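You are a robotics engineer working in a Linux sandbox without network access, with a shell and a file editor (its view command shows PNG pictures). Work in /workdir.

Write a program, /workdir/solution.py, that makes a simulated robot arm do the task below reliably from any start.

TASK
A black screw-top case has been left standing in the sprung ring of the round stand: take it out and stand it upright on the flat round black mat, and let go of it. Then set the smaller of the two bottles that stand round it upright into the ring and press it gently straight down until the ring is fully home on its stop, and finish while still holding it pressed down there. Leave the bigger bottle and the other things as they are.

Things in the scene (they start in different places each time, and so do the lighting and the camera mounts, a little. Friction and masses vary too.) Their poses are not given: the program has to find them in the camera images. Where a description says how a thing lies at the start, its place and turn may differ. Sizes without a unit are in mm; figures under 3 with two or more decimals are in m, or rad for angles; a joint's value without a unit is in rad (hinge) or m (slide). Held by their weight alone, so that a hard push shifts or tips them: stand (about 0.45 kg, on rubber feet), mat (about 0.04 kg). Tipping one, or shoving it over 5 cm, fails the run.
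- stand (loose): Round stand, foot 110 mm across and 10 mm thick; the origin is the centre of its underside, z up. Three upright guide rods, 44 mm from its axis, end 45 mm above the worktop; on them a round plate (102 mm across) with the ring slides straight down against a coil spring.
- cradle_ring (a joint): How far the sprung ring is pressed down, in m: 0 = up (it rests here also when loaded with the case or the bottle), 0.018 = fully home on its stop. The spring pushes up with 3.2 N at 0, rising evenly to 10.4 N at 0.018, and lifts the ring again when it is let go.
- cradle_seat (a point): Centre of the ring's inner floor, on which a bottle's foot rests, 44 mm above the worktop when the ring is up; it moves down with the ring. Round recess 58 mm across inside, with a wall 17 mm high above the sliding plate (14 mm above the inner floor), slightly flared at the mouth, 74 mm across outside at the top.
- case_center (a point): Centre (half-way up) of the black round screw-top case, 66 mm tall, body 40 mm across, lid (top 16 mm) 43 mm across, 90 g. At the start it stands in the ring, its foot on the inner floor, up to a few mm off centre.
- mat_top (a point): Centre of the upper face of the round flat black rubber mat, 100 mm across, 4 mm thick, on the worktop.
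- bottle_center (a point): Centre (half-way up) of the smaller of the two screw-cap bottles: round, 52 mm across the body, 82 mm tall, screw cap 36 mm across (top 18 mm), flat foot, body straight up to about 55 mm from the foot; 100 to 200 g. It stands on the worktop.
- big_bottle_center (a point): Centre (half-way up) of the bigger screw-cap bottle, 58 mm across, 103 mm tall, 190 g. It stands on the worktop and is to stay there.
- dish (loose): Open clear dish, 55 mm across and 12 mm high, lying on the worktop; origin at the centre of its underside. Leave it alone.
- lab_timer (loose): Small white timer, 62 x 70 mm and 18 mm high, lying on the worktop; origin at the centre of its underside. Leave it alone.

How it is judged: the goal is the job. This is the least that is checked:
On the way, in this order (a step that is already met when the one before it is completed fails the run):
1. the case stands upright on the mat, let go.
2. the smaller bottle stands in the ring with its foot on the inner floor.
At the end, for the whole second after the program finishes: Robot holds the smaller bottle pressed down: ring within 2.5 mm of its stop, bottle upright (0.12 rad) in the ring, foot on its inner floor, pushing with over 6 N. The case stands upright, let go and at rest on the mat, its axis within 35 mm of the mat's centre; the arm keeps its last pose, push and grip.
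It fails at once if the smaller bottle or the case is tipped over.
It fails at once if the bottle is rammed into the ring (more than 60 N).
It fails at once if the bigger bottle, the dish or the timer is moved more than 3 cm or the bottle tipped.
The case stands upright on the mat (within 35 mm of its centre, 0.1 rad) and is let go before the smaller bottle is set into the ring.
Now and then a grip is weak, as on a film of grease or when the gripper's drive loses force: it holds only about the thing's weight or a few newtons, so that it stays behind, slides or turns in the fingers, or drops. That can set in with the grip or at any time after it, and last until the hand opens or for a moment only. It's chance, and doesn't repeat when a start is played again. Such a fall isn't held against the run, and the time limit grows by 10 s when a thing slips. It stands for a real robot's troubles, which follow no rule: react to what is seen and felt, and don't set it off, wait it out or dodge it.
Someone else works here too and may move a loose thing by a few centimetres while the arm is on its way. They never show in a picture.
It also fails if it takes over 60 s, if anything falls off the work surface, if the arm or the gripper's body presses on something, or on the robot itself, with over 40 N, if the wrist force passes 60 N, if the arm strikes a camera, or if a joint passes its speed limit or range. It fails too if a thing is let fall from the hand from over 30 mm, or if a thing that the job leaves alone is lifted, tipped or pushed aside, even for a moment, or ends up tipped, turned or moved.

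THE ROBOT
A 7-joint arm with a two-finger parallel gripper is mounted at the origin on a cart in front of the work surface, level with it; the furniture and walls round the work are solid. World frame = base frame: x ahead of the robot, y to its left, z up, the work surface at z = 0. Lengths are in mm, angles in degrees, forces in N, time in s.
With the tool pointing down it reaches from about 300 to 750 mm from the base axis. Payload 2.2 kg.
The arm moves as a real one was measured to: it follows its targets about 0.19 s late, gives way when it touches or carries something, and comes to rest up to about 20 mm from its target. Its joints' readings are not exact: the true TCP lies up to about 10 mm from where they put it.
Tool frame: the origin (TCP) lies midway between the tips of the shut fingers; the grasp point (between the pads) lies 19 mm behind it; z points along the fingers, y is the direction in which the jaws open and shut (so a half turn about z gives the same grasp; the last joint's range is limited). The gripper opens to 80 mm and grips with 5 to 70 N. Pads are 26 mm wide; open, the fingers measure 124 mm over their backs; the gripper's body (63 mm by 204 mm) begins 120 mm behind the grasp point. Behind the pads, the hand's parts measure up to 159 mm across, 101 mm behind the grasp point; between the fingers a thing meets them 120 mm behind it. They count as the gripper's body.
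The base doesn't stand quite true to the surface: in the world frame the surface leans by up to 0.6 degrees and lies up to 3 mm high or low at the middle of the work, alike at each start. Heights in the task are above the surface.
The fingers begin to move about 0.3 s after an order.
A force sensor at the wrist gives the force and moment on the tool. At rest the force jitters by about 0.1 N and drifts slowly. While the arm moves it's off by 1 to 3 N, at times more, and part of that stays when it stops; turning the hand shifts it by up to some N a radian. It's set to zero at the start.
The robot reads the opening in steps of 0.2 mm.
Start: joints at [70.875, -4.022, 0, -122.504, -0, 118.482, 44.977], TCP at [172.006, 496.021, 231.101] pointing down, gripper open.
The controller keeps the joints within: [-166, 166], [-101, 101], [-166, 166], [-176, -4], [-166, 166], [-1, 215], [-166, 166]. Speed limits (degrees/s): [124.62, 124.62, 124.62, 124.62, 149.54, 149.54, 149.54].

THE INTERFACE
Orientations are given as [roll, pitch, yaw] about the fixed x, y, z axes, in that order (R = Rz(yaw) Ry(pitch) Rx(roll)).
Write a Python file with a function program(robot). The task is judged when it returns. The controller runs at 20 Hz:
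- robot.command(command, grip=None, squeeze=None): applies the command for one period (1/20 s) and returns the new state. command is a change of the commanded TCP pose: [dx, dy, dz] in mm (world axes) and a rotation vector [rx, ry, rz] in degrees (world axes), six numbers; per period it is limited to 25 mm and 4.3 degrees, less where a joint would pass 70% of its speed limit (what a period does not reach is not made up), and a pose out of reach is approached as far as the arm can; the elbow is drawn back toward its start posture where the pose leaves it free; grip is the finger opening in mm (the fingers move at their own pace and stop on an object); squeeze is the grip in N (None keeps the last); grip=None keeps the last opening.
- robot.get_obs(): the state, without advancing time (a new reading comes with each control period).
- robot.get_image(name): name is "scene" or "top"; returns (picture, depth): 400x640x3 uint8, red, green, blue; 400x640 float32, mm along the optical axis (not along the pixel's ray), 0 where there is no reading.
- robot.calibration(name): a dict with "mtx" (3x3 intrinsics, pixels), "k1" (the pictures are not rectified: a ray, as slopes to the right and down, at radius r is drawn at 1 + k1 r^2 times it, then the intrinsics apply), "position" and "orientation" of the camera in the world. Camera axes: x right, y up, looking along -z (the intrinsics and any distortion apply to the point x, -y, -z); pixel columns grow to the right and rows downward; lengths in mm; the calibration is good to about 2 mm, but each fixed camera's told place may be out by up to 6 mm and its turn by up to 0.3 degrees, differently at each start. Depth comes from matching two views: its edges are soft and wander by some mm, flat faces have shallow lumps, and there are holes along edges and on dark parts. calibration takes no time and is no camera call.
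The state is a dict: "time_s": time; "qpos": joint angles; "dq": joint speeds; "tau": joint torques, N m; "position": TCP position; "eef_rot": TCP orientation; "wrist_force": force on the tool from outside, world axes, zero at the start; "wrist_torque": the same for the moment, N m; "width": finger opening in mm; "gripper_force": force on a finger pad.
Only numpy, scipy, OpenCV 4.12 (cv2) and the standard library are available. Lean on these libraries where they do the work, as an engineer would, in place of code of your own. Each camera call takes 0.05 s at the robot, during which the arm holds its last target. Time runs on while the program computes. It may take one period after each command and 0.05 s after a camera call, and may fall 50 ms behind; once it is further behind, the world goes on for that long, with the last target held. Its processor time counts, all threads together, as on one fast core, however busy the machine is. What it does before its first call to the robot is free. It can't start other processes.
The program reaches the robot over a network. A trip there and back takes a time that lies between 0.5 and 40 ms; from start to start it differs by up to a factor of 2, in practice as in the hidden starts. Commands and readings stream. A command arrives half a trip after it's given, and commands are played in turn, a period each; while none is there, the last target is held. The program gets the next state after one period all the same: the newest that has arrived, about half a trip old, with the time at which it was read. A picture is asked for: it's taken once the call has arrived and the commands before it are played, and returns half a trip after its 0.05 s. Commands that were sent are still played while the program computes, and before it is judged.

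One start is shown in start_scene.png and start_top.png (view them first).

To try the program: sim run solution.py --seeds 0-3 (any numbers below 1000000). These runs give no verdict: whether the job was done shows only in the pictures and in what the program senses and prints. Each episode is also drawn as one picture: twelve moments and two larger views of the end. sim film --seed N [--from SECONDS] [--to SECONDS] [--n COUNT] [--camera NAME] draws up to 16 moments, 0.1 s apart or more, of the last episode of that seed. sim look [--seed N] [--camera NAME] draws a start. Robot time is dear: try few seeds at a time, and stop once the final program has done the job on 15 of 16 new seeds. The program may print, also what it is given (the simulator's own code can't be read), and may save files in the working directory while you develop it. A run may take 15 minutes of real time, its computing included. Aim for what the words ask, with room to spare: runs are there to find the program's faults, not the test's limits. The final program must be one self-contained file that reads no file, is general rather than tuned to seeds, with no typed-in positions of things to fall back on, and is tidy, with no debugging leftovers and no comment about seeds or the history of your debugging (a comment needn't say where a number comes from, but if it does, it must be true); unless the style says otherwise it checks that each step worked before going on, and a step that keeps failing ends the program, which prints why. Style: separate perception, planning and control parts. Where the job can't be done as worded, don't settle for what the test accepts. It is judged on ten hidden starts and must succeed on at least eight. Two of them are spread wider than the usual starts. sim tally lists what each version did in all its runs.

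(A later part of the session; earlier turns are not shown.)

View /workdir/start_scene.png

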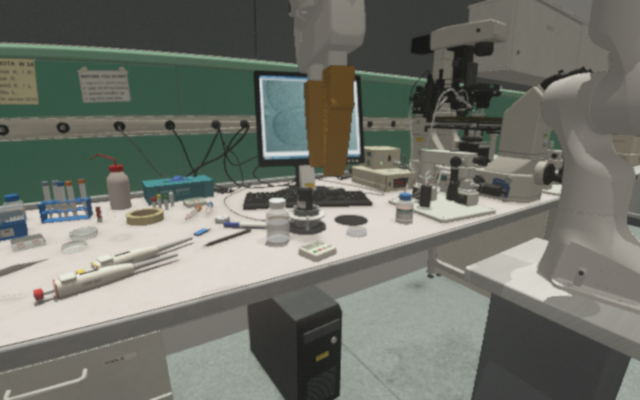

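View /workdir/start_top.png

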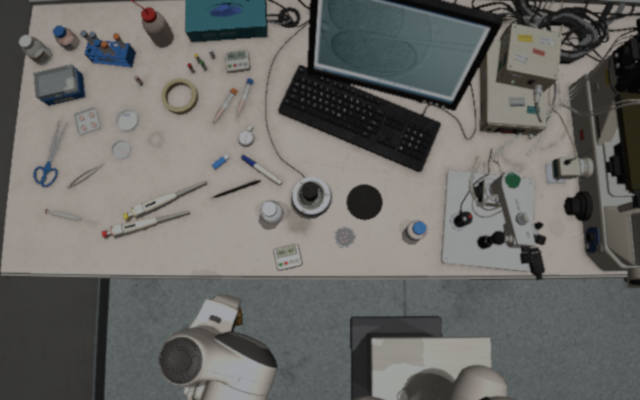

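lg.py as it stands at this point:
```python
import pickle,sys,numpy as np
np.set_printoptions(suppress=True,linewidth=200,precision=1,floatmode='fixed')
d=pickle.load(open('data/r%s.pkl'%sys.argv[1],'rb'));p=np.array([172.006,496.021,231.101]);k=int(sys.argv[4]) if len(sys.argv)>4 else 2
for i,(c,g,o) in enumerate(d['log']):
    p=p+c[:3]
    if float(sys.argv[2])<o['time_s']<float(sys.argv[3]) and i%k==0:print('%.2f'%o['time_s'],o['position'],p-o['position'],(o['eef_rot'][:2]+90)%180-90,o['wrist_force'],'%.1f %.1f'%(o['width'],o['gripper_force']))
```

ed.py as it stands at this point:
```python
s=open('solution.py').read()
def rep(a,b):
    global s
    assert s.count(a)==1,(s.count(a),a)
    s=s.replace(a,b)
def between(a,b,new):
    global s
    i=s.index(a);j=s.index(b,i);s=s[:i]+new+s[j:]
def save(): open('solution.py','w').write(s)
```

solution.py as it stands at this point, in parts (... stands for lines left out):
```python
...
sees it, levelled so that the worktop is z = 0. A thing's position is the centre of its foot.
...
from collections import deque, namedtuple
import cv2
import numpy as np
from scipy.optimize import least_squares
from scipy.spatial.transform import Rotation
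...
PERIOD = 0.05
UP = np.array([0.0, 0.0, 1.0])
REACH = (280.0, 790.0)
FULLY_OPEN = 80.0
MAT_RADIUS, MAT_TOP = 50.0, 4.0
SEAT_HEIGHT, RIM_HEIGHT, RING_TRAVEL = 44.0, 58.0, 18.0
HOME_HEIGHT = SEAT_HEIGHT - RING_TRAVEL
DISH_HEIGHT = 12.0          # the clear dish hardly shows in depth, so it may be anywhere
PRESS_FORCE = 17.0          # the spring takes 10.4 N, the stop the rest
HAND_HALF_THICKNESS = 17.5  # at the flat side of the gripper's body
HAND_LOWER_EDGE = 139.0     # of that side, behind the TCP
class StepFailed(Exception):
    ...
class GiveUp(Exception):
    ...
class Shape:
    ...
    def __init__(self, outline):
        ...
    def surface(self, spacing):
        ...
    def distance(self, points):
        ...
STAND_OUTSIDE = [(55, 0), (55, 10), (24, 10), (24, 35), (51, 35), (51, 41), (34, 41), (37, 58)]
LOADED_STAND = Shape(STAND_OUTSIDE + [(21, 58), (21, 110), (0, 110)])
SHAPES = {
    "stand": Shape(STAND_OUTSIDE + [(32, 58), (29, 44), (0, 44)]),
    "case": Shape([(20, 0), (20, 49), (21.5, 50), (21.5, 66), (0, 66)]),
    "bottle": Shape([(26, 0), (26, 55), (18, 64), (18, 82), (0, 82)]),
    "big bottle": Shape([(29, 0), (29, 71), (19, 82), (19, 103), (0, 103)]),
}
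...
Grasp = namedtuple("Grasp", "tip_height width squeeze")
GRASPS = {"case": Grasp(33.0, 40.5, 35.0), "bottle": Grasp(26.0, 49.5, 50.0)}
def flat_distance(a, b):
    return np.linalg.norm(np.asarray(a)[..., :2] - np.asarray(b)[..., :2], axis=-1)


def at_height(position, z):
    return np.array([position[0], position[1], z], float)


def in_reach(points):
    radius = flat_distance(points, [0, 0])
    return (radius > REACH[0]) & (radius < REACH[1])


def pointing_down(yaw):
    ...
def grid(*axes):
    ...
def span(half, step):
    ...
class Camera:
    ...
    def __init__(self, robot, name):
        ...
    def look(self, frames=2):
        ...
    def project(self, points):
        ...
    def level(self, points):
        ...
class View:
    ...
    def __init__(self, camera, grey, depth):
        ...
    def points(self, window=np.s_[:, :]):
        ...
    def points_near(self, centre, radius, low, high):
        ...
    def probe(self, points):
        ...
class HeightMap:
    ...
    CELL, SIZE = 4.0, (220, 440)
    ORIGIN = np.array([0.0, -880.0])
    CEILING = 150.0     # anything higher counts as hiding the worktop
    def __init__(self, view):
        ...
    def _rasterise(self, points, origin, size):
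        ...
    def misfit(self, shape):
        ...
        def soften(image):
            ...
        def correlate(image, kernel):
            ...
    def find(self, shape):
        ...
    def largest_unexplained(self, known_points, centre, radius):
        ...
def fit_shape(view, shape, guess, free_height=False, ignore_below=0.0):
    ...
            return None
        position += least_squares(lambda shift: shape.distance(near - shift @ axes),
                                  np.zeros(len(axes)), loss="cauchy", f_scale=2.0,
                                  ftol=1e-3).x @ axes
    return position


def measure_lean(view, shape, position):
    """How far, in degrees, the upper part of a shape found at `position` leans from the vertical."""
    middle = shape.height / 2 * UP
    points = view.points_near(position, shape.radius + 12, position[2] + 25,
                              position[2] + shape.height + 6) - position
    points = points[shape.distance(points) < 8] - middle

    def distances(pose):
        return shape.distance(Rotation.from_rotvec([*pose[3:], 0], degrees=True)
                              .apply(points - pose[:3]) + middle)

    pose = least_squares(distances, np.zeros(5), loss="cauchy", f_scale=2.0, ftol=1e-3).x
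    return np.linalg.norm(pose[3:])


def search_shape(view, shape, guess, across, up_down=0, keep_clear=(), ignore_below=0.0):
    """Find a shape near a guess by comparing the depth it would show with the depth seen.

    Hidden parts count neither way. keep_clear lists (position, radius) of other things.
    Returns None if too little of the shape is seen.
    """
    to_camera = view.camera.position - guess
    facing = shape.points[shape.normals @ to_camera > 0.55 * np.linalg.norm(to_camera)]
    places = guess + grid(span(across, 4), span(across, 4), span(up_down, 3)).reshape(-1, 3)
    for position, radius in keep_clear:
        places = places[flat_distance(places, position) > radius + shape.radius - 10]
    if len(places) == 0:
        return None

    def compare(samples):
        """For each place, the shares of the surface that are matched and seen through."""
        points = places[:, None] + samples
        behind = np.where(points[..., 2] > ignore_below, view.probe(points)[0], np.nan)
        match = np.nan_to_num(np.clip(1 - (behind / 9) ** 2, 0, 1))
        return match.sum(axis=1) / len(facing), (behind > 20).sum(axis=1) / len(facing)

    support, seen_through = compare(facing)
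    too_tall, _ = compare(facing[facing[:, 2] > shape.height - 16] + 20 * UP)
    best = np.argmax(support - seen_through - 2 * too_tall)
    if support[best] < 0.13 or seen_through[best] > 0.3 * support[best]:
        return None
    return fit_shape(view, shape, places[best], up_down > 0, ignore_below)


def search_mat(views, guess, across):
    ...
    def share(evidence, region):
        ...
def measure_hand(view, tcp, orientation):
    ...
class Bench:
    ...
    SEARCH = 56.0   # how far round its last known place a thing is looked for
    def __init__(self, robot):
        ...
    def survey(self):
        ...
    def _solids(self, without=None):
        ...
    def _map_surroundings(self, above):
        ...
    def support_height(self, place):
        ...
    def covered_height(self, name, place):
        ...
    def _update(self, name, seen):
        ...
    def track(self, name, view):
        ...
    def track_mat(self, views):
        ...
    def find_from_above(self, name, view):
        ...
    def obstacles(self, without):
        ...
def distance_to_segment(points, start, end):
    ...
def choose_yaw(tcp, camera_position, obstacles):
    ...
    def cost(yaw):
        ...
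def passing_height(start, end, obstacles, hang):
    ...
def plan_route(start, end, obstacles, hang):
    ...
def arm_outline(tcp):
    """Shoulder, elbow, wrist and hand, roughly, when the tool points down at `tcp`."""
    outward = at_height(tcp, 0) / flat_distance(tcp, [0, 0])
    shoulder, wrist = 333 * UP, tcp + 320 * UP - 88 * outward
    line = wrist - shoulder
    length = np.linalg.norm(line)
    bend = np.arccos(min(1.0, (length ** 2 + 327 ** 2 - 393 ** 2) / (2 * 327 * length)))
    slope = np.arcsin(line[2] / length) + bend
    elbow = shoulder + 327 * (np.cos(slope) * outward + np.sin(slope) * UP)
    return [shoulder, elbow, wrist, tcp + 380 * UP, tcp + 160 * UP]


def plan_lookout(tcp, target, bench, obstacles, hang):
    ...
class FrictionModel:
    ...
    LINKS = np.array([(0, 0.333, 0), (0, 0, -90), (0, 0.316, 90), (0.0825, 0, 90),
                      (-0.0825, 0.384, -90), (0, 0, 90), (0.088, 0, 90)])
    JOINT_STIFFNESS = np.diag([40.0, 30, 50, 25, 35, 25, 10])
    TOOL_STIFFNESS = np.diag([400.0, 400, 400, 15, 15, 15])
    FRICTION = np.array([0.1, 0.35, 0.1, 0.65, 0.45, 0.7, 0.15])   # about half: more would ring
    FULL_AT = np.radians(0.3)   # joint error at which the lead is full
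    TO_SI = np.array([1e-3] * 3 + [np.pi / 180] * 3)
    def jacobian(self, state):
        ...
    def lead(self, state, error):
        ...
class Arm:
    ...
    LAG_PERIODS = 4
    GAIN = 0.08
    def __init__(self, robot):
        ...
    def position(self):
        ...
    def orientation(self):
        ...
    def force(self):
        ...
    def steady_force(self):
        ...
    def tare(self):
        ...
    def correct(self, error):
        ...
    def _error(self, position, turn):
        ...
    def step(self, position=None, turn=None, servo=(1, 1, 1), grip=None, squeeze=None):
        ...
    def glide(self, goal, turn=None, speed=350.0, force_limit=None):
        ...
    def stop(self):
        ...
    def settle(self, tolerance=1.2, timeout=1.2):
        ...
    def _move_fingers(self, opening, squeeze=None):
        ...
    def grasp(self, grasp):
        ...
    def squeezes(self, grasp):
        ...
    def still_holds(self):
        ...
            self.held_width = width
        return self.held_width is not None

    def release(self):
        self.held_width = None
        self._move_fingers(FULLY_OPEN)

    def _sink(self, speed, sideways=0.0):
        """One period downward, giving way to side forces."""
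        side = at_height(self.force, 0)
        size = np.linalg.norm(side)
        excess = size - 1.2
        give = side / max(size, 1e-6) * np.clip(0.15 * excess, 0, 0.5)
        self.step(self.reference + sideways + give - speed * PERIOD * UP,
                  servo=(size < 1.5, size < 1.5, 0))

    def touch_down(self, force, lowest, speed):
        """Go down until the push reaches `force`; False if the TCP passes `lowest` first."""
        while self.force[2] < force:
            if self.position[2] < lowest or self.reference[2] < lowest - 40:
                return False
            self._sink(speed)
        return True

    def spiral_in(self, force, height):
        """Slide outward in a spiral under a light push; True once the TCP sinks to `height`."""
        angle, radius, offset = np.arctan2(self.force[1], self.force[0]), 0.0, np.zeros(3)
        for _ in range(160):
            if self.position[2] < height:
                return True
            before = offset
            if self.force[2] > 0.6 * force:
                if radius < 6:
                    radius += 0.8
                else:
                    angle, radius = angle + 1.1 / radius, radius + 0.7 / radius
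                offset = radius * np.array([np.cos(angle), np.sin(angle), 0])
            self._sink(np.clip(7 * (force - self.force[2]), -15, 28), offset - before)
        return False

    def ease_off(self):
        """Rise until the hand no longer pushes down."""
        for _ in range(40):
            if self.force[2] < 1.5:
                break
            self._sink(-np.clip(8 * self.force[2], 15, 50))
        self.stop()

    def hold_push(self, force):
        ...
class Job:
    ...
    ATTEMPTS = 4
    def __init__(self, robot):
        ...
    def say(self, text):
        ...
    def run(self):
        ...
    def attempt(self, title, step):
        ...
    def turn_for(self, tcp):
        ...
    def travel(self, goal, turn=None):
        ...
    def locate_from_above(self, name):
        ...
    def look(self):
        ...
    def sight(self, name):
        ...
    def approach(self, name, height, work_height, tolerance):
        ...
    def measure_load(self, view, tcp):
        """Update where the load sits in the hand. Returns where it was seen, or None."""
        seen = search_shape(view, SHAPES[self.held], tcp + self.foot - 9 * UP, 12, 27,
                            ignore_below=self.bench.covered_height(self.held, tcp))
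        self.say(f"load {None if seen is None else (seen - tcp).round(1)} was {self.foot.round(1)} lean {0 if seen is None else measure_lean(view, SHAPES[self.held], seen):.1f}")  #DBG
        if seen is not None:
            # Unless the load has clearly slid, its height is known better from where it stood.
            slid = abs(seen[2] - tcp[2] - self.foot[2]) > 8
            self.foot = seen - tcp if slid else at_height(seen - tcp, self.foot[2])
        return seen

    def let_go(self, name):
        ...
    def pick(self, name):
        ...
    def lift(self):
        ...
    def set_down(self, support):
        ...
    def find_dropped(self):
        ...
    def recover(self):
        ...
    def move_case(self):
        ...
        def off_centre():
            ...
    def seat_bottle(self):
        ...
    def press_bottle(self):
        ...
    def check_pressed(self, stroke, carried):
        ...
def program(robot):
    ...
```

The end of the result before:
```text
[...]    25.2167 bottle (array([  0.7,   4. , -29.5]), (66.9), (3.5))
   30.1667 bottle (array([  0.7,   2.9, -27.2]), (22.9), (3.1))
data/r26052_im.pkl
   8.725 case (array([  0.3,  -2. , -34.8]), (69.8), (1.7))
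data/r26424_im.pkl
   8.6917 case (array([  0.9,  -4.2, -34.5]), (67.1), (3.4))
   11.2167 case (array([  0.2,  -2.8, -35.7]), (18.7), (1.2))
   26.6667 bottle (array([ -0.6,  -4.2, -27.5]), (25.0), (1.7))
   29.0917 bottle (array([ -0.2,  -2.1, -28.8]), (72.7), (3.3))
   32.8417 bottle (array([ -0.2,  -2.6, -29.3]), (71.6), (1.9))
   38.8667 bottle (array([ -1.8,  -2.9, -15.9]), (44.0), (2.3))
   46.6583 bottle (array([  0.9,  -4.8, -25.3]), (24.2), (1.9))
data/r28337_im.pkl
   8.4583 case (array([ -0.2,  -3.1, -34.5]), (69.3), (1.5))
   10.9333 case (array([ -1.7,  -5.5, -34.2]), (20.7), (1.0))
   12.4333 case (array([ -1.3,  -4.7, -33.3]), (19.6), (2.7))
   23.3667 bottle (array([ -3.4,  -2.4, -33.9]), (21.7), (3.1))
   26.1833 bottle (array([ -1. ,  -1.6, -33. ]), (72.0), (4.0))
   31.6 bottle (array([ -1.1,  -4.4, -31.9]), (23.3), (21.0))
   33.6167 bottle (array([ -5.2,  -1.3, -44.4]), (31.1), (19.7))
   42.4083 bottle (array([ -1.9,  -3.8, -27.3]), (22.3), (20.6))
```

```bash
cd /workdir; cat > t7.py <<'E'
exec(open('t2.py').read().split('for f in')[0])
import cv2
out=[]
for g,ts in (('data/r28337_im.pkl',(26.18,31.6,33.6)),('data/r26424_im.pkl',(38.86,46.65))):
    im=pickle.load(open(g,'rb'));r=F(pickle.load(open(g.replace('_im',''),'rb'))['cal'],im);b=S.Bench(r);b.survey()
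    for t in ts:
        r.i=[i for i,x in enumerate(im) if abs(x[1]['time_s']-t)<.05][0];v=b.scene.look();c=b.places['stand'];u=S.at_height(c-b.scene.position,0);u/=np.linalg.norm(u)
        P=v.points_near(c,70,0,170)-c;x=P@u;y=P@np.cross(S.UP,u);p=np.full((900,400,3),255,'u1')
        for k in range(0,900,50):cv2.line(p,(0,k),(400,k),(220,220,220));cv2.line(p,(k,0),(k,900),(220,220,220) if k!=300 else (0,0,255))
        for a,l,z in zip(x,y,P[:,2]):
            if abs(l)<18:cv2.circle(p,(int(300+5*a),int(900-5*z)),2,(0,0,0) if abs(l)<8 else (255,150,0),-1)
        out.append(p)
cv2.imwrite('a.png',np.hstack(out))
E
python3 t7.py
```

View /workdir/a.png

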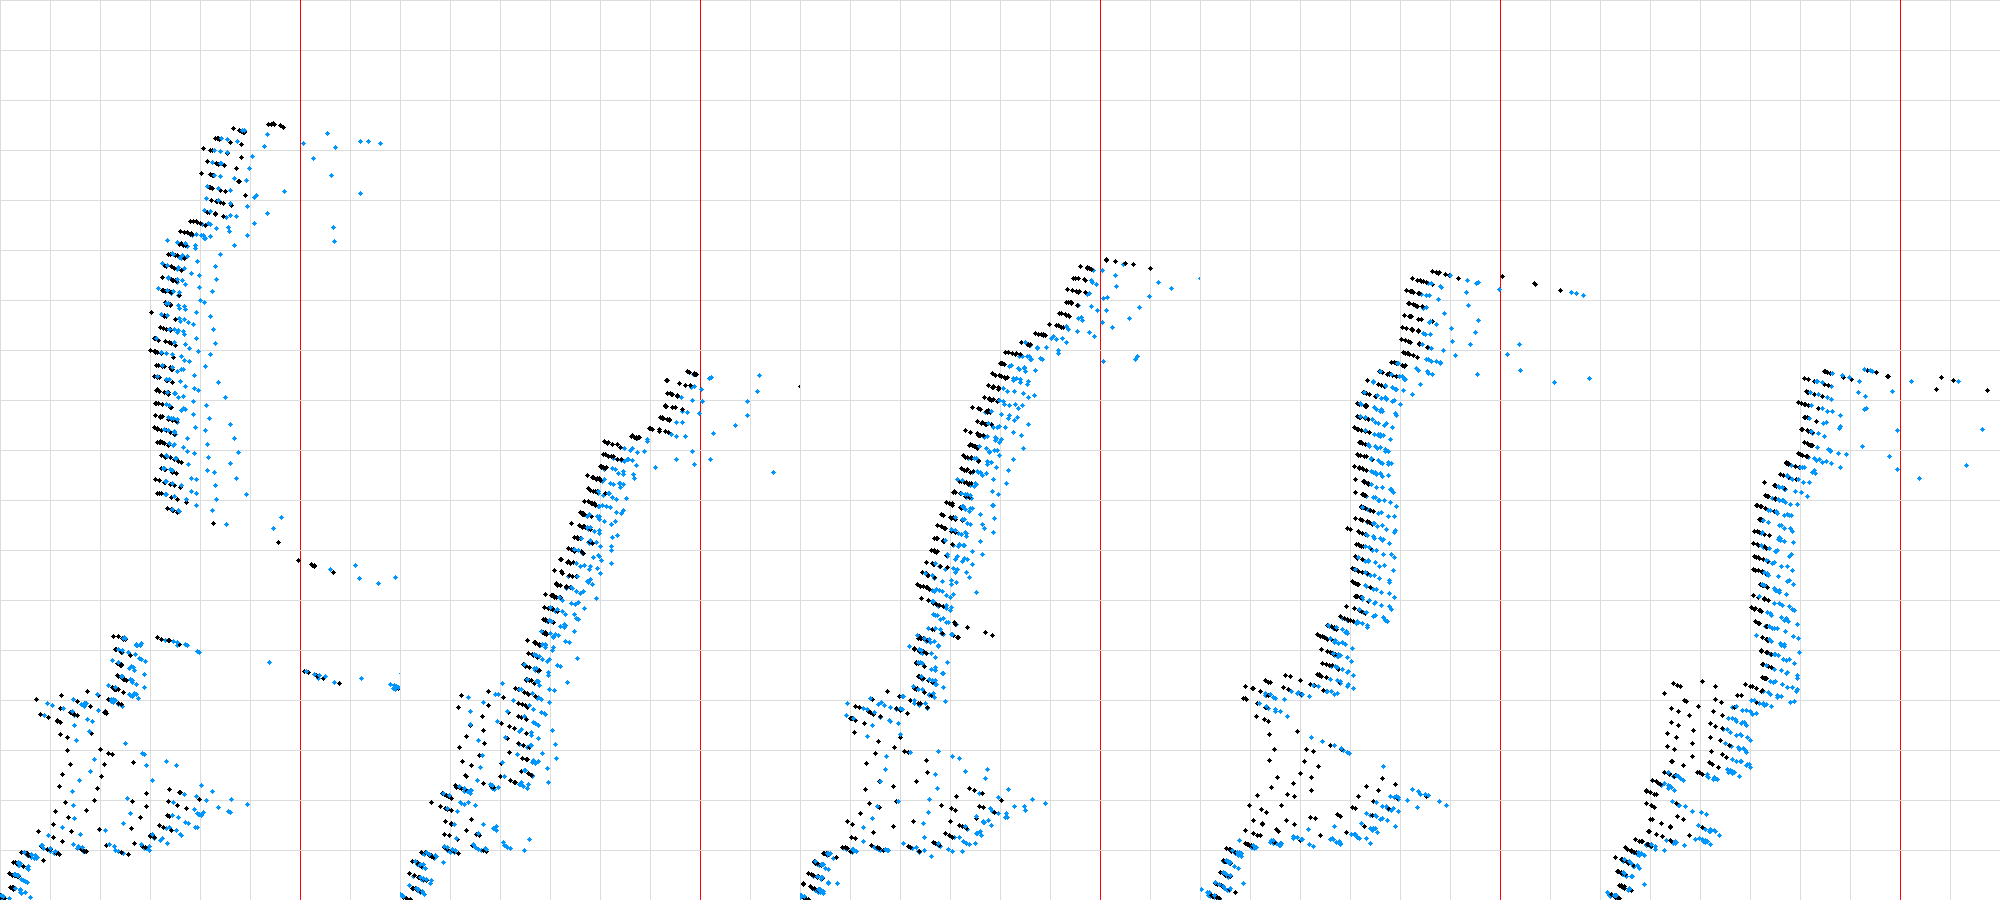

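```bash
cd /workdir; python3 lg.py 28337 28.7 31.7 2; sed -n '/^class Job/,$p' solution.py | grep -v '#DBG'
```

```text
28.80 [478.3 307.1  99.8] [10.1  2.7 -1.3] [ 0.0 -0.0] [ 1.7  0.7 -2.0] 46.9 50.0
28.90 [478.4 306.9  96.7] [10.0  2.7 -1.1] [-0.0 -0.0] [ 1.7  0.8 -1.9] 46.9 50.0
29.00 [478.6 306.8  93.8] [ 9.6  2.5 -1.1] [-0.1  0.0] [ 1.7  0.8 -1.9] 46.9 50.0
29.10 [479.2 306.7  91.8] [ 8.7  2.3 -2.0] [-0.1 -0.0] [ 1.7 -0.5  0.3] 46.9 50.0
29.20 [480.2 306.4  91.2] [ 7.6  2.5 -2.8] [ 0.0 -0.0] [ 1.3 -0.1  1.0] 46.9 50.0
29.30 [481.1 306.3  90.4] [ 6.0  0.5 -3.3] [ 0.1 -0.1] [ 1.6 -0.5  0.8] 46.9 50.0
29.40 [481.6 306.1  89.3] [ 5.1 -1.1 -3.3] [ 0.2 -0.1] [ 1.7 -0.3  0.9] 46.9 50.0
29.50 [482.3 305.5  88.2] [ 4.3 -2.0 -3.3] [ 0.3 -0.2] [ 2.1 -0.2  1.2] 46.9 50.0
29.60 [483.1 304.6  87.3] [ 3.2 -2.8 -3.4] [ 0.5 -0.2] [2.3 0.5 0.9] 46.9 50.0
29.70 [483.9 303.7  86.5] [ 5.2 -1.3 -3.3] [ 0.6 -0.3] [2.8 0.3 1.3] 46.9 50.0
29.80 [484.2 302.6  85.8] [ 7.2  1.1 -2.2] [ 0.6 -0.3] [2.7 0.7 1.2] 46.9 50.0
29.90 [484.7 301.9  84.9] [ 7.7  3.1 -1.8] [ 0.6 -0.3] [2.3 0.4 1.0] 46.9 50.0
30.00 [485.9 302.0  83.9] [ 7.2  4.8 -1.5] [ 0.5 -0.3] [ 1.8 -1.0  1.4] 46.9 50.0
30.10 [486.8 302.0  82.4] [ 6.4  5.9 -1.6] [ 0.4 -0.2] [ 1.1 -1.7  1.3] 46.9 50.0
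30.20 [487.0 302.1  81.0] [ 6.1  5.4 -3.0] [ 0.1 -0.1] [ 1.0 -2.4  2.1] 46.9 50.0
30.30 [487.3 302.1  79.7] [ 5.8  4.9 -4.5] [-0.0 -0.1] [ 1.3 -2.6  2.6] 46.9 50.0
30.40 [487.3 301.9  78.3] [ 5.6  4.5 -5.9] [-0.1 -0.0] [ 2.1 -2.1  3.0] 46.9 50.0
30.50 [487.6 301.3  77.0] [ 5.5  4.6 -7.4] [-0.2 -0.0] [ 2.1 -2.2  2.9] 46.9 50.0
30.60 [487.9 300.8  75.6] [ 5.2  4.6 -8.9] [-0.4  0.0] [ 2.4 -1.1  3.7] 46.9 50.0
30.70 [487.9 300.8  74.1] [  5.3   4.4 -10.2] [-0.5  0.1] [ 2.4 -1.0  4.1] 46.9 50.0
30.80 [487.8 300.7  72.7] [  5.5   4.2 -11.6] [-0.6  0.1] [ 2.4 -1.4  4.4] 46.9 50.0
30.90 [487.8 300.8  71.2] [  5.6   3.9 -12.9] [-0.6  0.1] [ 2.1 -1.1  4.9] 46.9 50.0
31.00 [487.9 300.7  69.5] [  5.6   3.8 -13.9] [-0.6  0.1] [ 1.8 -0.3  5.4] 46.9 50.0
31.10 [487.8 300.7  67.4] [  4.3   3.3 -16.6] [-0.7  0.2] [ 1.5 -0.1  6.1] 47.0 50.0
31.20 [488.0 300.9  64.9] [  3.9   3.3 -17.3] [-0.6  0.1] [ 0.1 -1.4  6.9] 47.0 50.0
31.30 [488.1 300.9  62.2] [  3.6   2.9 -17.4] [-0.3 -0.0] [-2.9 -3.0 17.1] 47.0 50.0
31.40 [488.3 301.0  62.3] [  2.7   2.2 -18.0] [-0.1 -0.1] [-2.3 -3.2 15.6] 47.0 50.0
31.50 [488.3 301.0  62.2] [  2.0   1.5 -17.9] [-0.1 -0.1] [-2.1 -3.0 15.7] 47.0 50.0
31.60 [488.2 301.0  62.2] [  1.4   0.8 -17.7] [ 0.0 -0.2] [-1.9 -2.8 15.4] 47.0 50.0
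class Job:
    """The steps of the job, each of which checks its own result."""
    ATTEMPTS = 4

    def __init__(self, robot):
        self.arm, self.bench = Arm(robot), Bench(robot)
        self.held = None            # name of the thing in the hand
        self.foot = np.zeros(3)     # its foot, from the TCP

    def say(self, text):
        print(f"{self.arm.state['time_s']:5.1f} s  {text}")

    def run(self):
        self.attempt("surveying the bench", self.bench.survey)
        self.attempt("moving the case to the mat", self.move_case)
        self.attempt("pressing the bottle home", self.press_bottle)

    def attempt(self, title, step):
        for _ in range(self.ATTEMPTS):
            try:
                if self.held:
                    self.recover()
                step()
                self.say(f"{title}: done")
                return
            except StepFailed as reason:
                self.say(f"{title}: {reason}")
        raise GiveUp(f"{title} failed {self.ATTEMPTS} times")

    # Moving and looking

    def turn_for(self, tcp):
        """The hand's orientation for working at `tcp` on the thing right below it."""
        obstacles = self.bench.obstacles(without=self.held)
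        beside = obstacles[flat_distance(obstacles, tcp) > 45]
        return pointing_down(choose_yaw(tcp, self.bench.scene.position, beside))

    def travel(self, goal, turn=None):
        """Take the TCP to `goal` over whatever is in the way."""
        obstacles = self.bench.obstacles(without=self.held)
        self.arm.tare()
        for waypoint in plan_route(self.arm.reference, goal, obstacles, -self.foot[2]):
            over_goal = flat_distance(waypoint, goal) < 1
            if not self.arm.glide(waypoint, turn if over_goal else None,
                                  speed=250.0 if self.held else 400.0, force_limit=15.0):
                self.arm.glide(self.arm.reference + 30 * UP)
                raise StepFailed("the hand ran into something")
        self.arm.settle(tolerance=4.0)

    def locate_from_above(self, name):
        """Move the arm out of the top camera's way and find a thing; True if it was seen."""
        self.say(f"moving aside to see the {name} from above")
        if not self.held:
            self.arm.glide(at_height(self.arm.reference, HeightMap.CEILING + 15))
        self.travel(plan_lookout(self.arm.reference, self.bench.places[name], self.bench,
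                                 self.bench.obstacles(without=self.held), -self.foot[2]))
        return self.bench.find_from_above(name, self.bench.top.look(3))

    def look(self):
        """A scene view, and where the TCP was when it was taken."""
        before = self.arm.position
        view = self.bench.scene.look()
        self.arm.step(servo=(0, 0, 0))
        return view, (before + self.arm.position) / 2

    def sight(self, name):
        """Update the hand's and a thing's place from where the arm is; True if it was seen."""
        view, tcp = self.look()
        if self.held:
            self.measure_load(view, tcp)
        else:
            error = measure_hand(view, tcp, self.arm.orientation)
            if error is not None and np.linalg.norm(error) < 35:
                self.arm.correct(error)
        stand_seen = self.bench.track("stand", view)
        if name == "mat":
            return self.bench.track_mat([view, self.bench.top.look(1)])
        return stand_seen if name == "stand" else self.bench.track(name, view)

    def approach(self, name, height, work_height, tolerance):
        """Bring the TCP, or the load's foot, to `height` over a thing, following it if it moved."""
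        arm, places = self.arm, self.bench.places
        seen_from_above = False
        for _ in range(4):
            expected = places[name]
            hover = expected + height * UP - self.foot
            work_turn = self.turn_for(expected + work_height * UP - self.foot)
            # An empty hand turns for its work only after it has faced the camera.
            self.travel(hover, work_turn if self.held else self.turn_for(hover))
            if not self.sight(name) and not seen_from_above:
                seen_from_above = self.locate_from_above(name)
            elif flat_distance(places[name], expected) > 15:
                self.say(f"the {name} has moved")
            else:
                arm.glide(at_height(places[name] - self.foot, arm.reference[2]), work_turn)
                arm.settle(tolerance)
                arm.tare()
                return
        raise StepFailed(f"the {name} could not be located")

    # Handling

    def measure_load(self, view, tcp):
        """Update where the load sits in the hand. Returns where it was seen, or None."""
        seen = search_shape(view, SHAPES[self.held], tcp + self.foot - 9 * UP, 12, 27,
                            ignore_below=self.bench.covered_height(self.held, tcp))
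        if seen is not None:
            # Unless the load has clearly slid, its height is known better from where it stood.
            slid = abs(seen[2] - tcp[2] - self.foot[2]) > 8
            self.foot = seen - tcp if slid else at_height(seen - tcp, self.foot[2])
        return seen

    def let_go(self, name):
        """Open the fingers and rise clear of the thing."""
        self.arm.release()
        self.held, self.foot = None, np.zeros(3)
        top = self.bench.places[name][2] + SHAPES[name].height
        self.arm.glide(at_height(self.arm.reference, max(top + 25, self.arm.reference[2])))

    def pick(self, name):
        arm, grasp = self.arm, GRASPS[name]
        self.approach(name, SHAPES[name].height + 25, grasp.tip_height, tolerance=4.0)
        place = self.bench.places[name]
        if arm.glide(place + grasp.tip_height * UP, speed=100.0, force_limit=6.0):
            arm.settle(tolerance=2.0)
            for _ in range(self.ATTEMPTS):
                if not arm.grasp(grasp):
                    break
                if arm.squeezes(grasp):
                    self.held, self.foot = name, (place[2] - arm.position[2]) * UP
                    return
                self.say(f"the grip on the {name} is weak; gripping again")
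                arm.release()
        self.let_go(name)
        raise StepFailed(f"the fingers got no hold of the {name}")

    def lift(self):
        """Raise the load a little and check that it came along."""
        arm, grasp = self.arm, GRASPS[self.held]
        arm.glide(arm.reference + 28 * UP, speed=80.0)
        arm.settle(tolerance=6.0)
        weight = -arm.steady_force[2]
        seen = self.measure_load(*self.look())
        if -self.foot[2] > grasp.tip_height + 12 or (seen is None and weight < 0.4):
            raise StepFailed(f"the {self.held} did not come up with the hand")
        if not arm.squeezes(grasp):
            raise StepFailed(f"the grip on the {self.held} has weakened")

    def set_down(self, support):
        """Lower the load onto a surface at height `support` and let go of it."""
        arm, name = self.arm, self.held
        if not arm.touch_down(1.8, lowest=support - self.foot[2] - 12, speed=18.0):
            # A weak grip passes on no push: the load stands while the fingers slide down it.
            seen = self.measure_load(*self.look())
            if seen is not None and seen[2] > support + 6:
                raise StepFailed(f"the {name} did not come to stand")
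        arm.stop()
        self.bench.places[name] = at_height(arm.position + self.foot, support)
        self.let_go(name)

    def find_dropped(self):
        """Open the empty hand and look for where the load came down."""
        arm, bench, name = self.arm, self.bench, self.held
        bench.places[name] = at_height(arm.position, bench.support_height(arm.position))
        self.let_go(name)
        if bench.track(name, bench.scene.look()):
            bench.places[name][2] = bench.support_height(bench.places[name])
        else:
            self.locate_from_above(name)

    def recover(self):
        """After a failed step, get the load standing free at a known place."""
        arm, bench, name = self.arm, self.bench, self.held
        if not arm.still_holds():
            self.find_dropped()
            return
        if arm.held_width < GRASPS[name].width - 12:
            self.foot = (10 - SHAPES[name].height) * UP     # caught by its narrow top
        self.measure_load(*self.look())
        foot, place = arm.position + self.foot, bench.places[name]
        if bench.support_height(foot) == SEAT_HEIGHT and foot[2] < (SEAT_HEIGHT + RIM_HEIGHT) / 2:
            place = at_height(foot, SEAT_HEIGHT)
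        elif name == "case" and flat_distance(foot, bench.places["mat"]) < 25:
            place = at_height(foot, MAT_TOP)
        if flat_distance(foot, place) > 10:
            self.travel(place + 25 * UP - self.foot)
        if (arm.position + self.foot)[2] > place[2] + 5:
            arm.tare()
            self.set_down(place[2])
        else:
            bench.places[name] = place
            self.let_go(name)

    # The two halves of the job

    def move_case(self):
        bench = self.bench

        def off_centre():
            return flat_distance(bench.places["case"], bench.places["mat"]) > 25

        if off_centre():
            self.pick("case")
            self.lift()
            self.approach("mat", MAT_TOP + 18, MAT_TOP, tolerance=5.0)
            self.set_down(MAT_TOP)
        view = bench.scene.look()
        bench.track_mat([view])
        if not (bench.track("case", view) or self.locate_from_above("case")):
            raise StepFailed("the case is not to be seen on the mat")
        if off_centre():
            raise StepFailed("the case stands off the middle of the mat")

    def seat_bottle(self):
        """Lower the held bottle until its foot meets the ring's floor rather than its rim."""
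        arm = self.arm
        self.approach("stand", RIM_HEIGHT + 16, HOME_HEIGHT, tolerance=1.5)
        seated = SEAT_HEIGHT - self.foot[2]
        for _ in range(3):
            if not arm.touch_down(2.0, lowest=seated - 9, speed=28.0):
                raise StepFailed("the fingers slid down the bottle")
            if arm.position[2] < seated + 6:
                return
            self.say("the bottle is on the ring's rim; feeling for the recess")
            if not arm.spiral_in(4.5, arm.position[2] - 8):
                break
        raise StepFailed("the bottle would not go into the ring")

    def press_bottle(self):
        arm = self.arm
        self.pick("bottle")
        carried = self.bench.places["bottle"][2] != SEAT_HEIGHT
        if carried:
            self.lift()
            self.seat_bottle()
        top = arm.position[2]
        lowest = top - RING_TRAVEL - 6
        if not (arm.touch_down(PRESS_FORCE - 4, lowest, speed=28.0)
                and arm.hold_push(PRESS_FORCE) and arm.position[2] > lowest):
            raise StepFailed("the bottle slid in the grip under the push")
        self.check_pressed(top - arm.position[2], carried)

    def check_pressed(self, stroke, carried):
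        """Confirm by feel and by sight that the bottle holds the ring on its stop."""
        arm = self.arm
        view, tcp = self.look()
        seen = self.measure_load(view, tcp)
        if seen is not None:
            if seen[2] > HOME_HEIGHT + 7:
                raise StepFailed("the bottle stands too high to be home")
            # A bottle that was gripped while standing free in the ring is upright anyway.
            if carried and measure_lean(view, SHAPES["bottle"], seen) > 5:
                raise StepFailed("the bottle leans")
        arm.step(servo=(0, 0, 0))
        if stroke < RING_TRAVEL - 5:
            raise StepFailed("the ring did not go all the way down")
        if arm.force[2] < PRESS_FORCE - 3 or not arm.squeezes(GRASPS["bottle"]):
            raise StepFailed("the grip or the push has weakened")
        self.say(f"the ring went down {stroke:.1f} mm and is held with {arm.force[2]:.1f} N")


def program(robot):
    job = Job(robot)
    try:
        job.run()
    except GiveUp as reason:
        job.say(f"stopped: {reason}")
```

```bash
cd /workdir; python3 - <<'E'
from ed import *
between("    def spiral_in","    def ease_off","")
rep("def _sink(self, speed, sideways=0.0):","def _sink(self, speed):")
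rep('''self.reference + sideways + give - speed * PERIOD * UP,
                  servo=''','''self.reference + give - speed * PERIOD * UP, servo=''')
between("def measure_lean","def search_shape",'''def measure_lean(view, shape, position):
    """Which way a shape at `position` leans, as a level vector in degrees; None if it is hidden."""
    middle = shape.height / 2 * UP
    points = view.points_near(position, shape.radius + 12, position[2] + 25,
                              position[2] + shape.height + 6) - position
    points = points[shape.distance(points) < 8] - middle
    if len(points) < 100:
        return None

    def distances(pose):
        upright = Rotation.from_rotvec([pose[4], -pose[3], 0], degrees=True)
        return shape.distance(upright.apply(points - pose[:3]) + middle)

    pose = least_squares(distances, np.zeros(5), loss="cauchy", f_scale=2.0, ftol=1e-3).x
    return at_height(pose[3:], 0)


''')
rep(" lean {0 if seen is None else measure_lean(view, SHAPES[self.held], seen):.1f}","")
rep("def in_reach(points):",'''def level_direction(vector):
    return at_height(vector, 0) / max(np.hypot(vector[0], vector[1]), 1e-6)


def in_reach(points):''')
rep("outward = at_height(tcp, 0) / flat_distance(tcp, [0, 0])","outward = level_direction(tcp)")
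between("        side = at_height(self.force, 0)","        self.step(self.reference + give",'''        size = np.hypot(*self.force[:2])
        give = level_direction(self.force) * np.clip(0.15 * (size - 1.2), 0, 0.5)
''')
rep('''# its foot, from the TCP
''','''# its foot, from the TCP
        self.aim = np.zeros(3)      # where the recess was felt to be, from where it was seen
        self.bottle_spot = None     # where the bottle last stood on the worktop
''')
between("    def seat_bottle","def program",'''    def seat_bottle(self):
        """Lower the held bottle until its foot meets the ring's floor rather than its rim."""
        arm = self.arm
        self.approach("stand", RIM_HEIGHT + 16, HOME_HEIGHT, tolerance=1.5)
        axis = self.bench.places["stand"] - self.foot
        for _ in range(5):
            if self.aim.any():
                arm.glide(axis + self.aim + (RIM_HEIGHT + 8) * UP)
                arm.settle()
            if not arm.touch_down(2.0, lowest=axis[2] + SEAT_HEIGHT - 9, speed=24.0):
                raise StepFailed("the fingers slid down the bottle")
            self.say(f"touch {(arm.position + self.foot - self.bench.places['stand']).round(1)} F {arm.force.round(1)}")  #DBG
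            if arm.position[2] < axis[2] + SEAT_HEIGHT + 6:
                return
            self.say("the bottle met the ring's rim; moving over")
            self.aim += 4 * level_direction(arm.force)      # the flare pushes toward the middle
            arm.stop()
            arm.glide(at_height(arm.reference, axis[2] + RIM_HEIGHT + 8))
        raise StepFailed("the bottle would not go into the ring")

    def press_bottle(self):
        arm = self.arm
        self.pick("bottle")
        if self.bench.places["bottle"][2] != SEAT_HEIGHT:
            self.bottle_spot = self.bench.places["bottle"]
            self.lift()
            self.seat_bottle()
        top = arm.position[2]
        lowest = top - RING_TRAVEL - 6
        pushed = (arm.touch_down(PRESS_FORCE - 4, lowest, speed=28.0)
                  and arm.hold_push(PRESS_FORCE) and arm.position[2] > lowest)
        view, tcp = self.look()
        self.check_upright(view, tcp)
        if not pushed:
            raise StepFailed("the bottle slid in the grip under the push")
        self.check_home(view, tcp, stroke=top - tcp[2])

    def check_upright(self, view, tcp):
        """A bottle with one edge on the rim turns in the fingers; take such a one out again."""
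        foot = at_height(self.bench.places["stand"], max(HOME_HEIGHT, tcp[2] + self.foot[2]))
        lean = measure_lean(view, SHAPES["bottle"], foot)
        self.say(f"lean {None if lean is None else lean.round(1)}")  #DBG
        if lean is not None and np.linalg.norm(lean) > 6.5:
            self.aim += 4 * level_direction(lean)
            self.bench.places["bottle"] = self.bottle_spot
            self.arm.glide(tcp + 60 * UP, speed=80.0)
            raise StepFailed("the bottle leans")

    def check_home(self, view, tcp, stroke):
        """Confirm by sight and by feel that the bottle holds the ring on its stop."""
        arm = self.arm
        seen = self.measure_load(view, tcp)
        self.say(f"seen {None if seen is None else (seen - self.bench.places['stand']).round(1)} F {arm.force.round(1)}")  #DBG
        if stroke < RING_TRAVEL - 4 or (seen is not None and seen[2] > HOME_HEIGHT + 7):
            raise StepFailed("the bottle did not go all the way down")
        arm.step(servo=(0, 0, 0))
        if arm.force[2] < PRESS_FORCE - 3 or not arm.squeezes(GRASPS["bottle"]):
            raise StepFailed("the grip or the push has weakened")
        self.say(f"the ring went down {stroke:.1f} mm and is held with {arm.force[2]:.1f} N")


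''')
save()
E
cat > t8.py <<'E'
exec(open('t2.py').read().split('for f in')[0])
for g,ts in (('data/r28337_im.pkl',(31.6,42.4)),('data/r26424_im.pkl',(46.65,)),('data/r25935_im.pkl',(30.16,))):
    im=pickle.load(open(g,'rb'));r=F(pickle.load(open(g.replace('_im',''),'rb'))['cal'],im);b=S.Bench(r);b.survey()
    for t in ts:
        r.i=[i for i,x in enumerate(im) if abs(x[1]['time_s']-t)<.05][0];print(g,S.measure_lean(b.scene.look(),S.SHAPES['bottle'],S.at_height(b.places['stand'],26)))
E
python3 t8.py
cat > fA.txt <<'E'

_ap=Job.approach
def _a(s,name,*a,**k):
    _ap(s,name,*a,**k)
    if name=='stand':
        s.bench.places['stand']=s.bench.places['stand']+[-5,4,0];s.arm.glide(s.arm.reference+[-5,4,0]);s.arm.settle()
Job.approach=_a
E
sed -i "s/170 if s.held=='case' else -1/-1/" fB.txt
for x in A:13 B:10; do cat solution.py f${x%:*}.txt rec.txt > fault${x%:*}.py; sim run fault${x%:*}.py --seeds ${x#*:} | grep -vE "lined|hand \[|weight"; done
```

```text
data/r28337_im.pkl [ 17.7 -11.2   0. ]
data/r28337_im.pkl [ 17.  -12.3   0. ]
data/r26424_im.pkl [ 2.  -0.9  0. ]
data/r25935_im.pkl [2.9 1.5 0. ]
seed 13: ran (32.22 s, 0.43 s of it while the program computed)
  peaks (forces smoothed over 0.04 s; joint_speed as a share of its limit): {'wrist_N': 17.02, 'joint_speed': 0.47}; upsets: ['mat was moved 32 mm at 1.9 s']
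  printed:
      0.0 s  surveying the bench: done
      0.0 s  {'stand': [482.0, 302.0], 'bottle': [625.0, 346.0], 'big bottle': [482.0, 100.0], 'case': [482.0, 302.0], 'mat': [482.0, 452.0]}
      3.9 s  case moved [-1.6  4.3  0. ]
      6.9 s  grasp 39.8 35.0 F [-0.4  0.1  0.3] err [-2.   1.9 -1. ]
      8.6 s  load [  1.3  -1.7 -35.8] was [ -0.  -0. -32.]
     11.1 s  load [ -0.5  -4.5 -33.9] was [  1.3  -1.7 -32. ]
     11.1 s  the mat has moved
     12.6 s  load [  0.3  -3.7 -33.7] was [ -0.5  -4.5 -32. ]
     12.6 s  mat moved [1.5 0.  0. ]
     14.4 s  touch [460.8 426.6   4.6] F [-0.3 -1.   1.9]
     15.8 s  case [ 0.  -1.4  4. ]
     15.8 s  moving the case to the mat: done
     17.8 s  bottle moved [-0.5 -0.1  0. ]
     21.2 s  grasp 48.4 50.0 F [ 0.  -0.2 -0.5] err [-1.   0.8 -0.3]
     22.6 s  load [ -0.9  -2.4 -30.7] was [ -0.   -0.  -25.7]
     25.2 s  load [  0.6  -2.5 -28.5] was [ -0.9  -2.4 -25.7]
     25.2 s  stand moved [ 0.3 -0.2  0. ]
     28.9 s  touch [ 2.7 -0.5 48.3] F [ 1.7 -1.7  2.1]
     30.8 s  lean [3.  0.1 0. ]
     30.8 s  load [  0.4  -4.1 -26.8] was [  0.6  -2.5 -25.7]
     30.8 s  seen [ 3.  -2.8 23.2] F [-2.8 -2.6 18. ]
     30.8 s  the ring went down 24.0 mm and is held with 18.5 N
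     30.8 s  pressing the bottle home: done
    data/r28337
seed 13 drawn, picture: /workdir/pics/film_33_13.png
1 run
seed 10: ran (58.66 s, 0.68 s of it while the program computed)
  peaks (forces smoothed over 0.04 s; joint_speed as a share of its limit): {'wrist_N': 18.84, 'joint_speed': 0.38}
  printed:
      0.0 s  surveying the bench: done
      0.0 s  {'stand': [421.0, 155.0], 'bottle': [555.0, 278.0], 'big bottle': [442.0, 24.0], 'case': [421.0, 155.0], 'mat': [381.0, 432.0]}
      4.3 s  case moved [-2.1 -2.5  0. ]
      7.7 s  grasp 39.8 35.0 F [-0.2 -0.1  0.8] err [0.9 0.2 1.1]
      9.2 s  load [ -1.4  -0.3 -37.7] was [ -0.   -0.  -34.1]
     10.1 s  moving the case to the mat: the load slid out of the grip
     11.7 s  moving aside to see the case from above
     17.0 s  moving aside to see the case from above
     22.2 s  case moved [ 7.4 -6.7  0. ]
     26.1 s  grasp 39.8 35.0 F [0.2 0.1 0. ] err [ 2.2 -0.5 -0.6]
     27.6 s  load [ -1.1   2.1 -36.2] was [ -0.   -0.  -32.4]
     30.9 s  load [ -2.4  -1.1 -35.6] was [ -1.1   2.1 -32.4]
     30.9 s  mat moved [-2.4  1.8  0. ]
     32.8 s  touch [378.8 433.    5.7] F [-1.1 -1.2  2.7]
     34.1 s  case [ 0.6 -1.3  4. ]
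     34.1 s  moving the case to the mat: done
     36.3 s  bottle moved [2.6 0.2 0. ]
     39.9 s  grasp 48.4 50.0 F [-0.1  0.1 -0.1] err [-0.5  0.6 -1. ]
     41.4 s  load [  1.4   0.4 -29.2] was [ -0.  -0. -25.]
     42.2 s  pressing the bottle home: the load slid out of the grip
     45.5 s  bottle moved [-0.2 -0.2  0. ]
     48.5 s  grasp 48.4 50.0 F [-0.  -0.  -0.4] err [ 0.  -0.2 -0.8]
     50.0 s  load [ -0.1   0.4 -28.8] was [ -0.   -0.  -25.2]
     53.0 s  load [ -0.1  -0.4 -27.4] was [ -0.1   0.4 -25.2]
     53.0 s  stand moved [-0.4 -0.3  0. ]
     55.6 s  touch [ 0.  -0.1 41.4] F [-0.6 -0.5  2.7]
     57.2 s  lean [1.9 0.6 0. ]
     57.2 s  load [  0.3  -1.4 -24.6] was [ -0.1  -0.4 -25.2]
     57.2 s  seen [ 1.3 -0.7 24.6] F [-4.7 -2.  18.8]
     57.2 s  the ring went down 17.3 mm and is held with 19.5 N
     57.2 s  pressing the bottle home: done
    data/r27226
seed 10 drawn, picture: /workdir/pics/film_34_10.png
1 run
```

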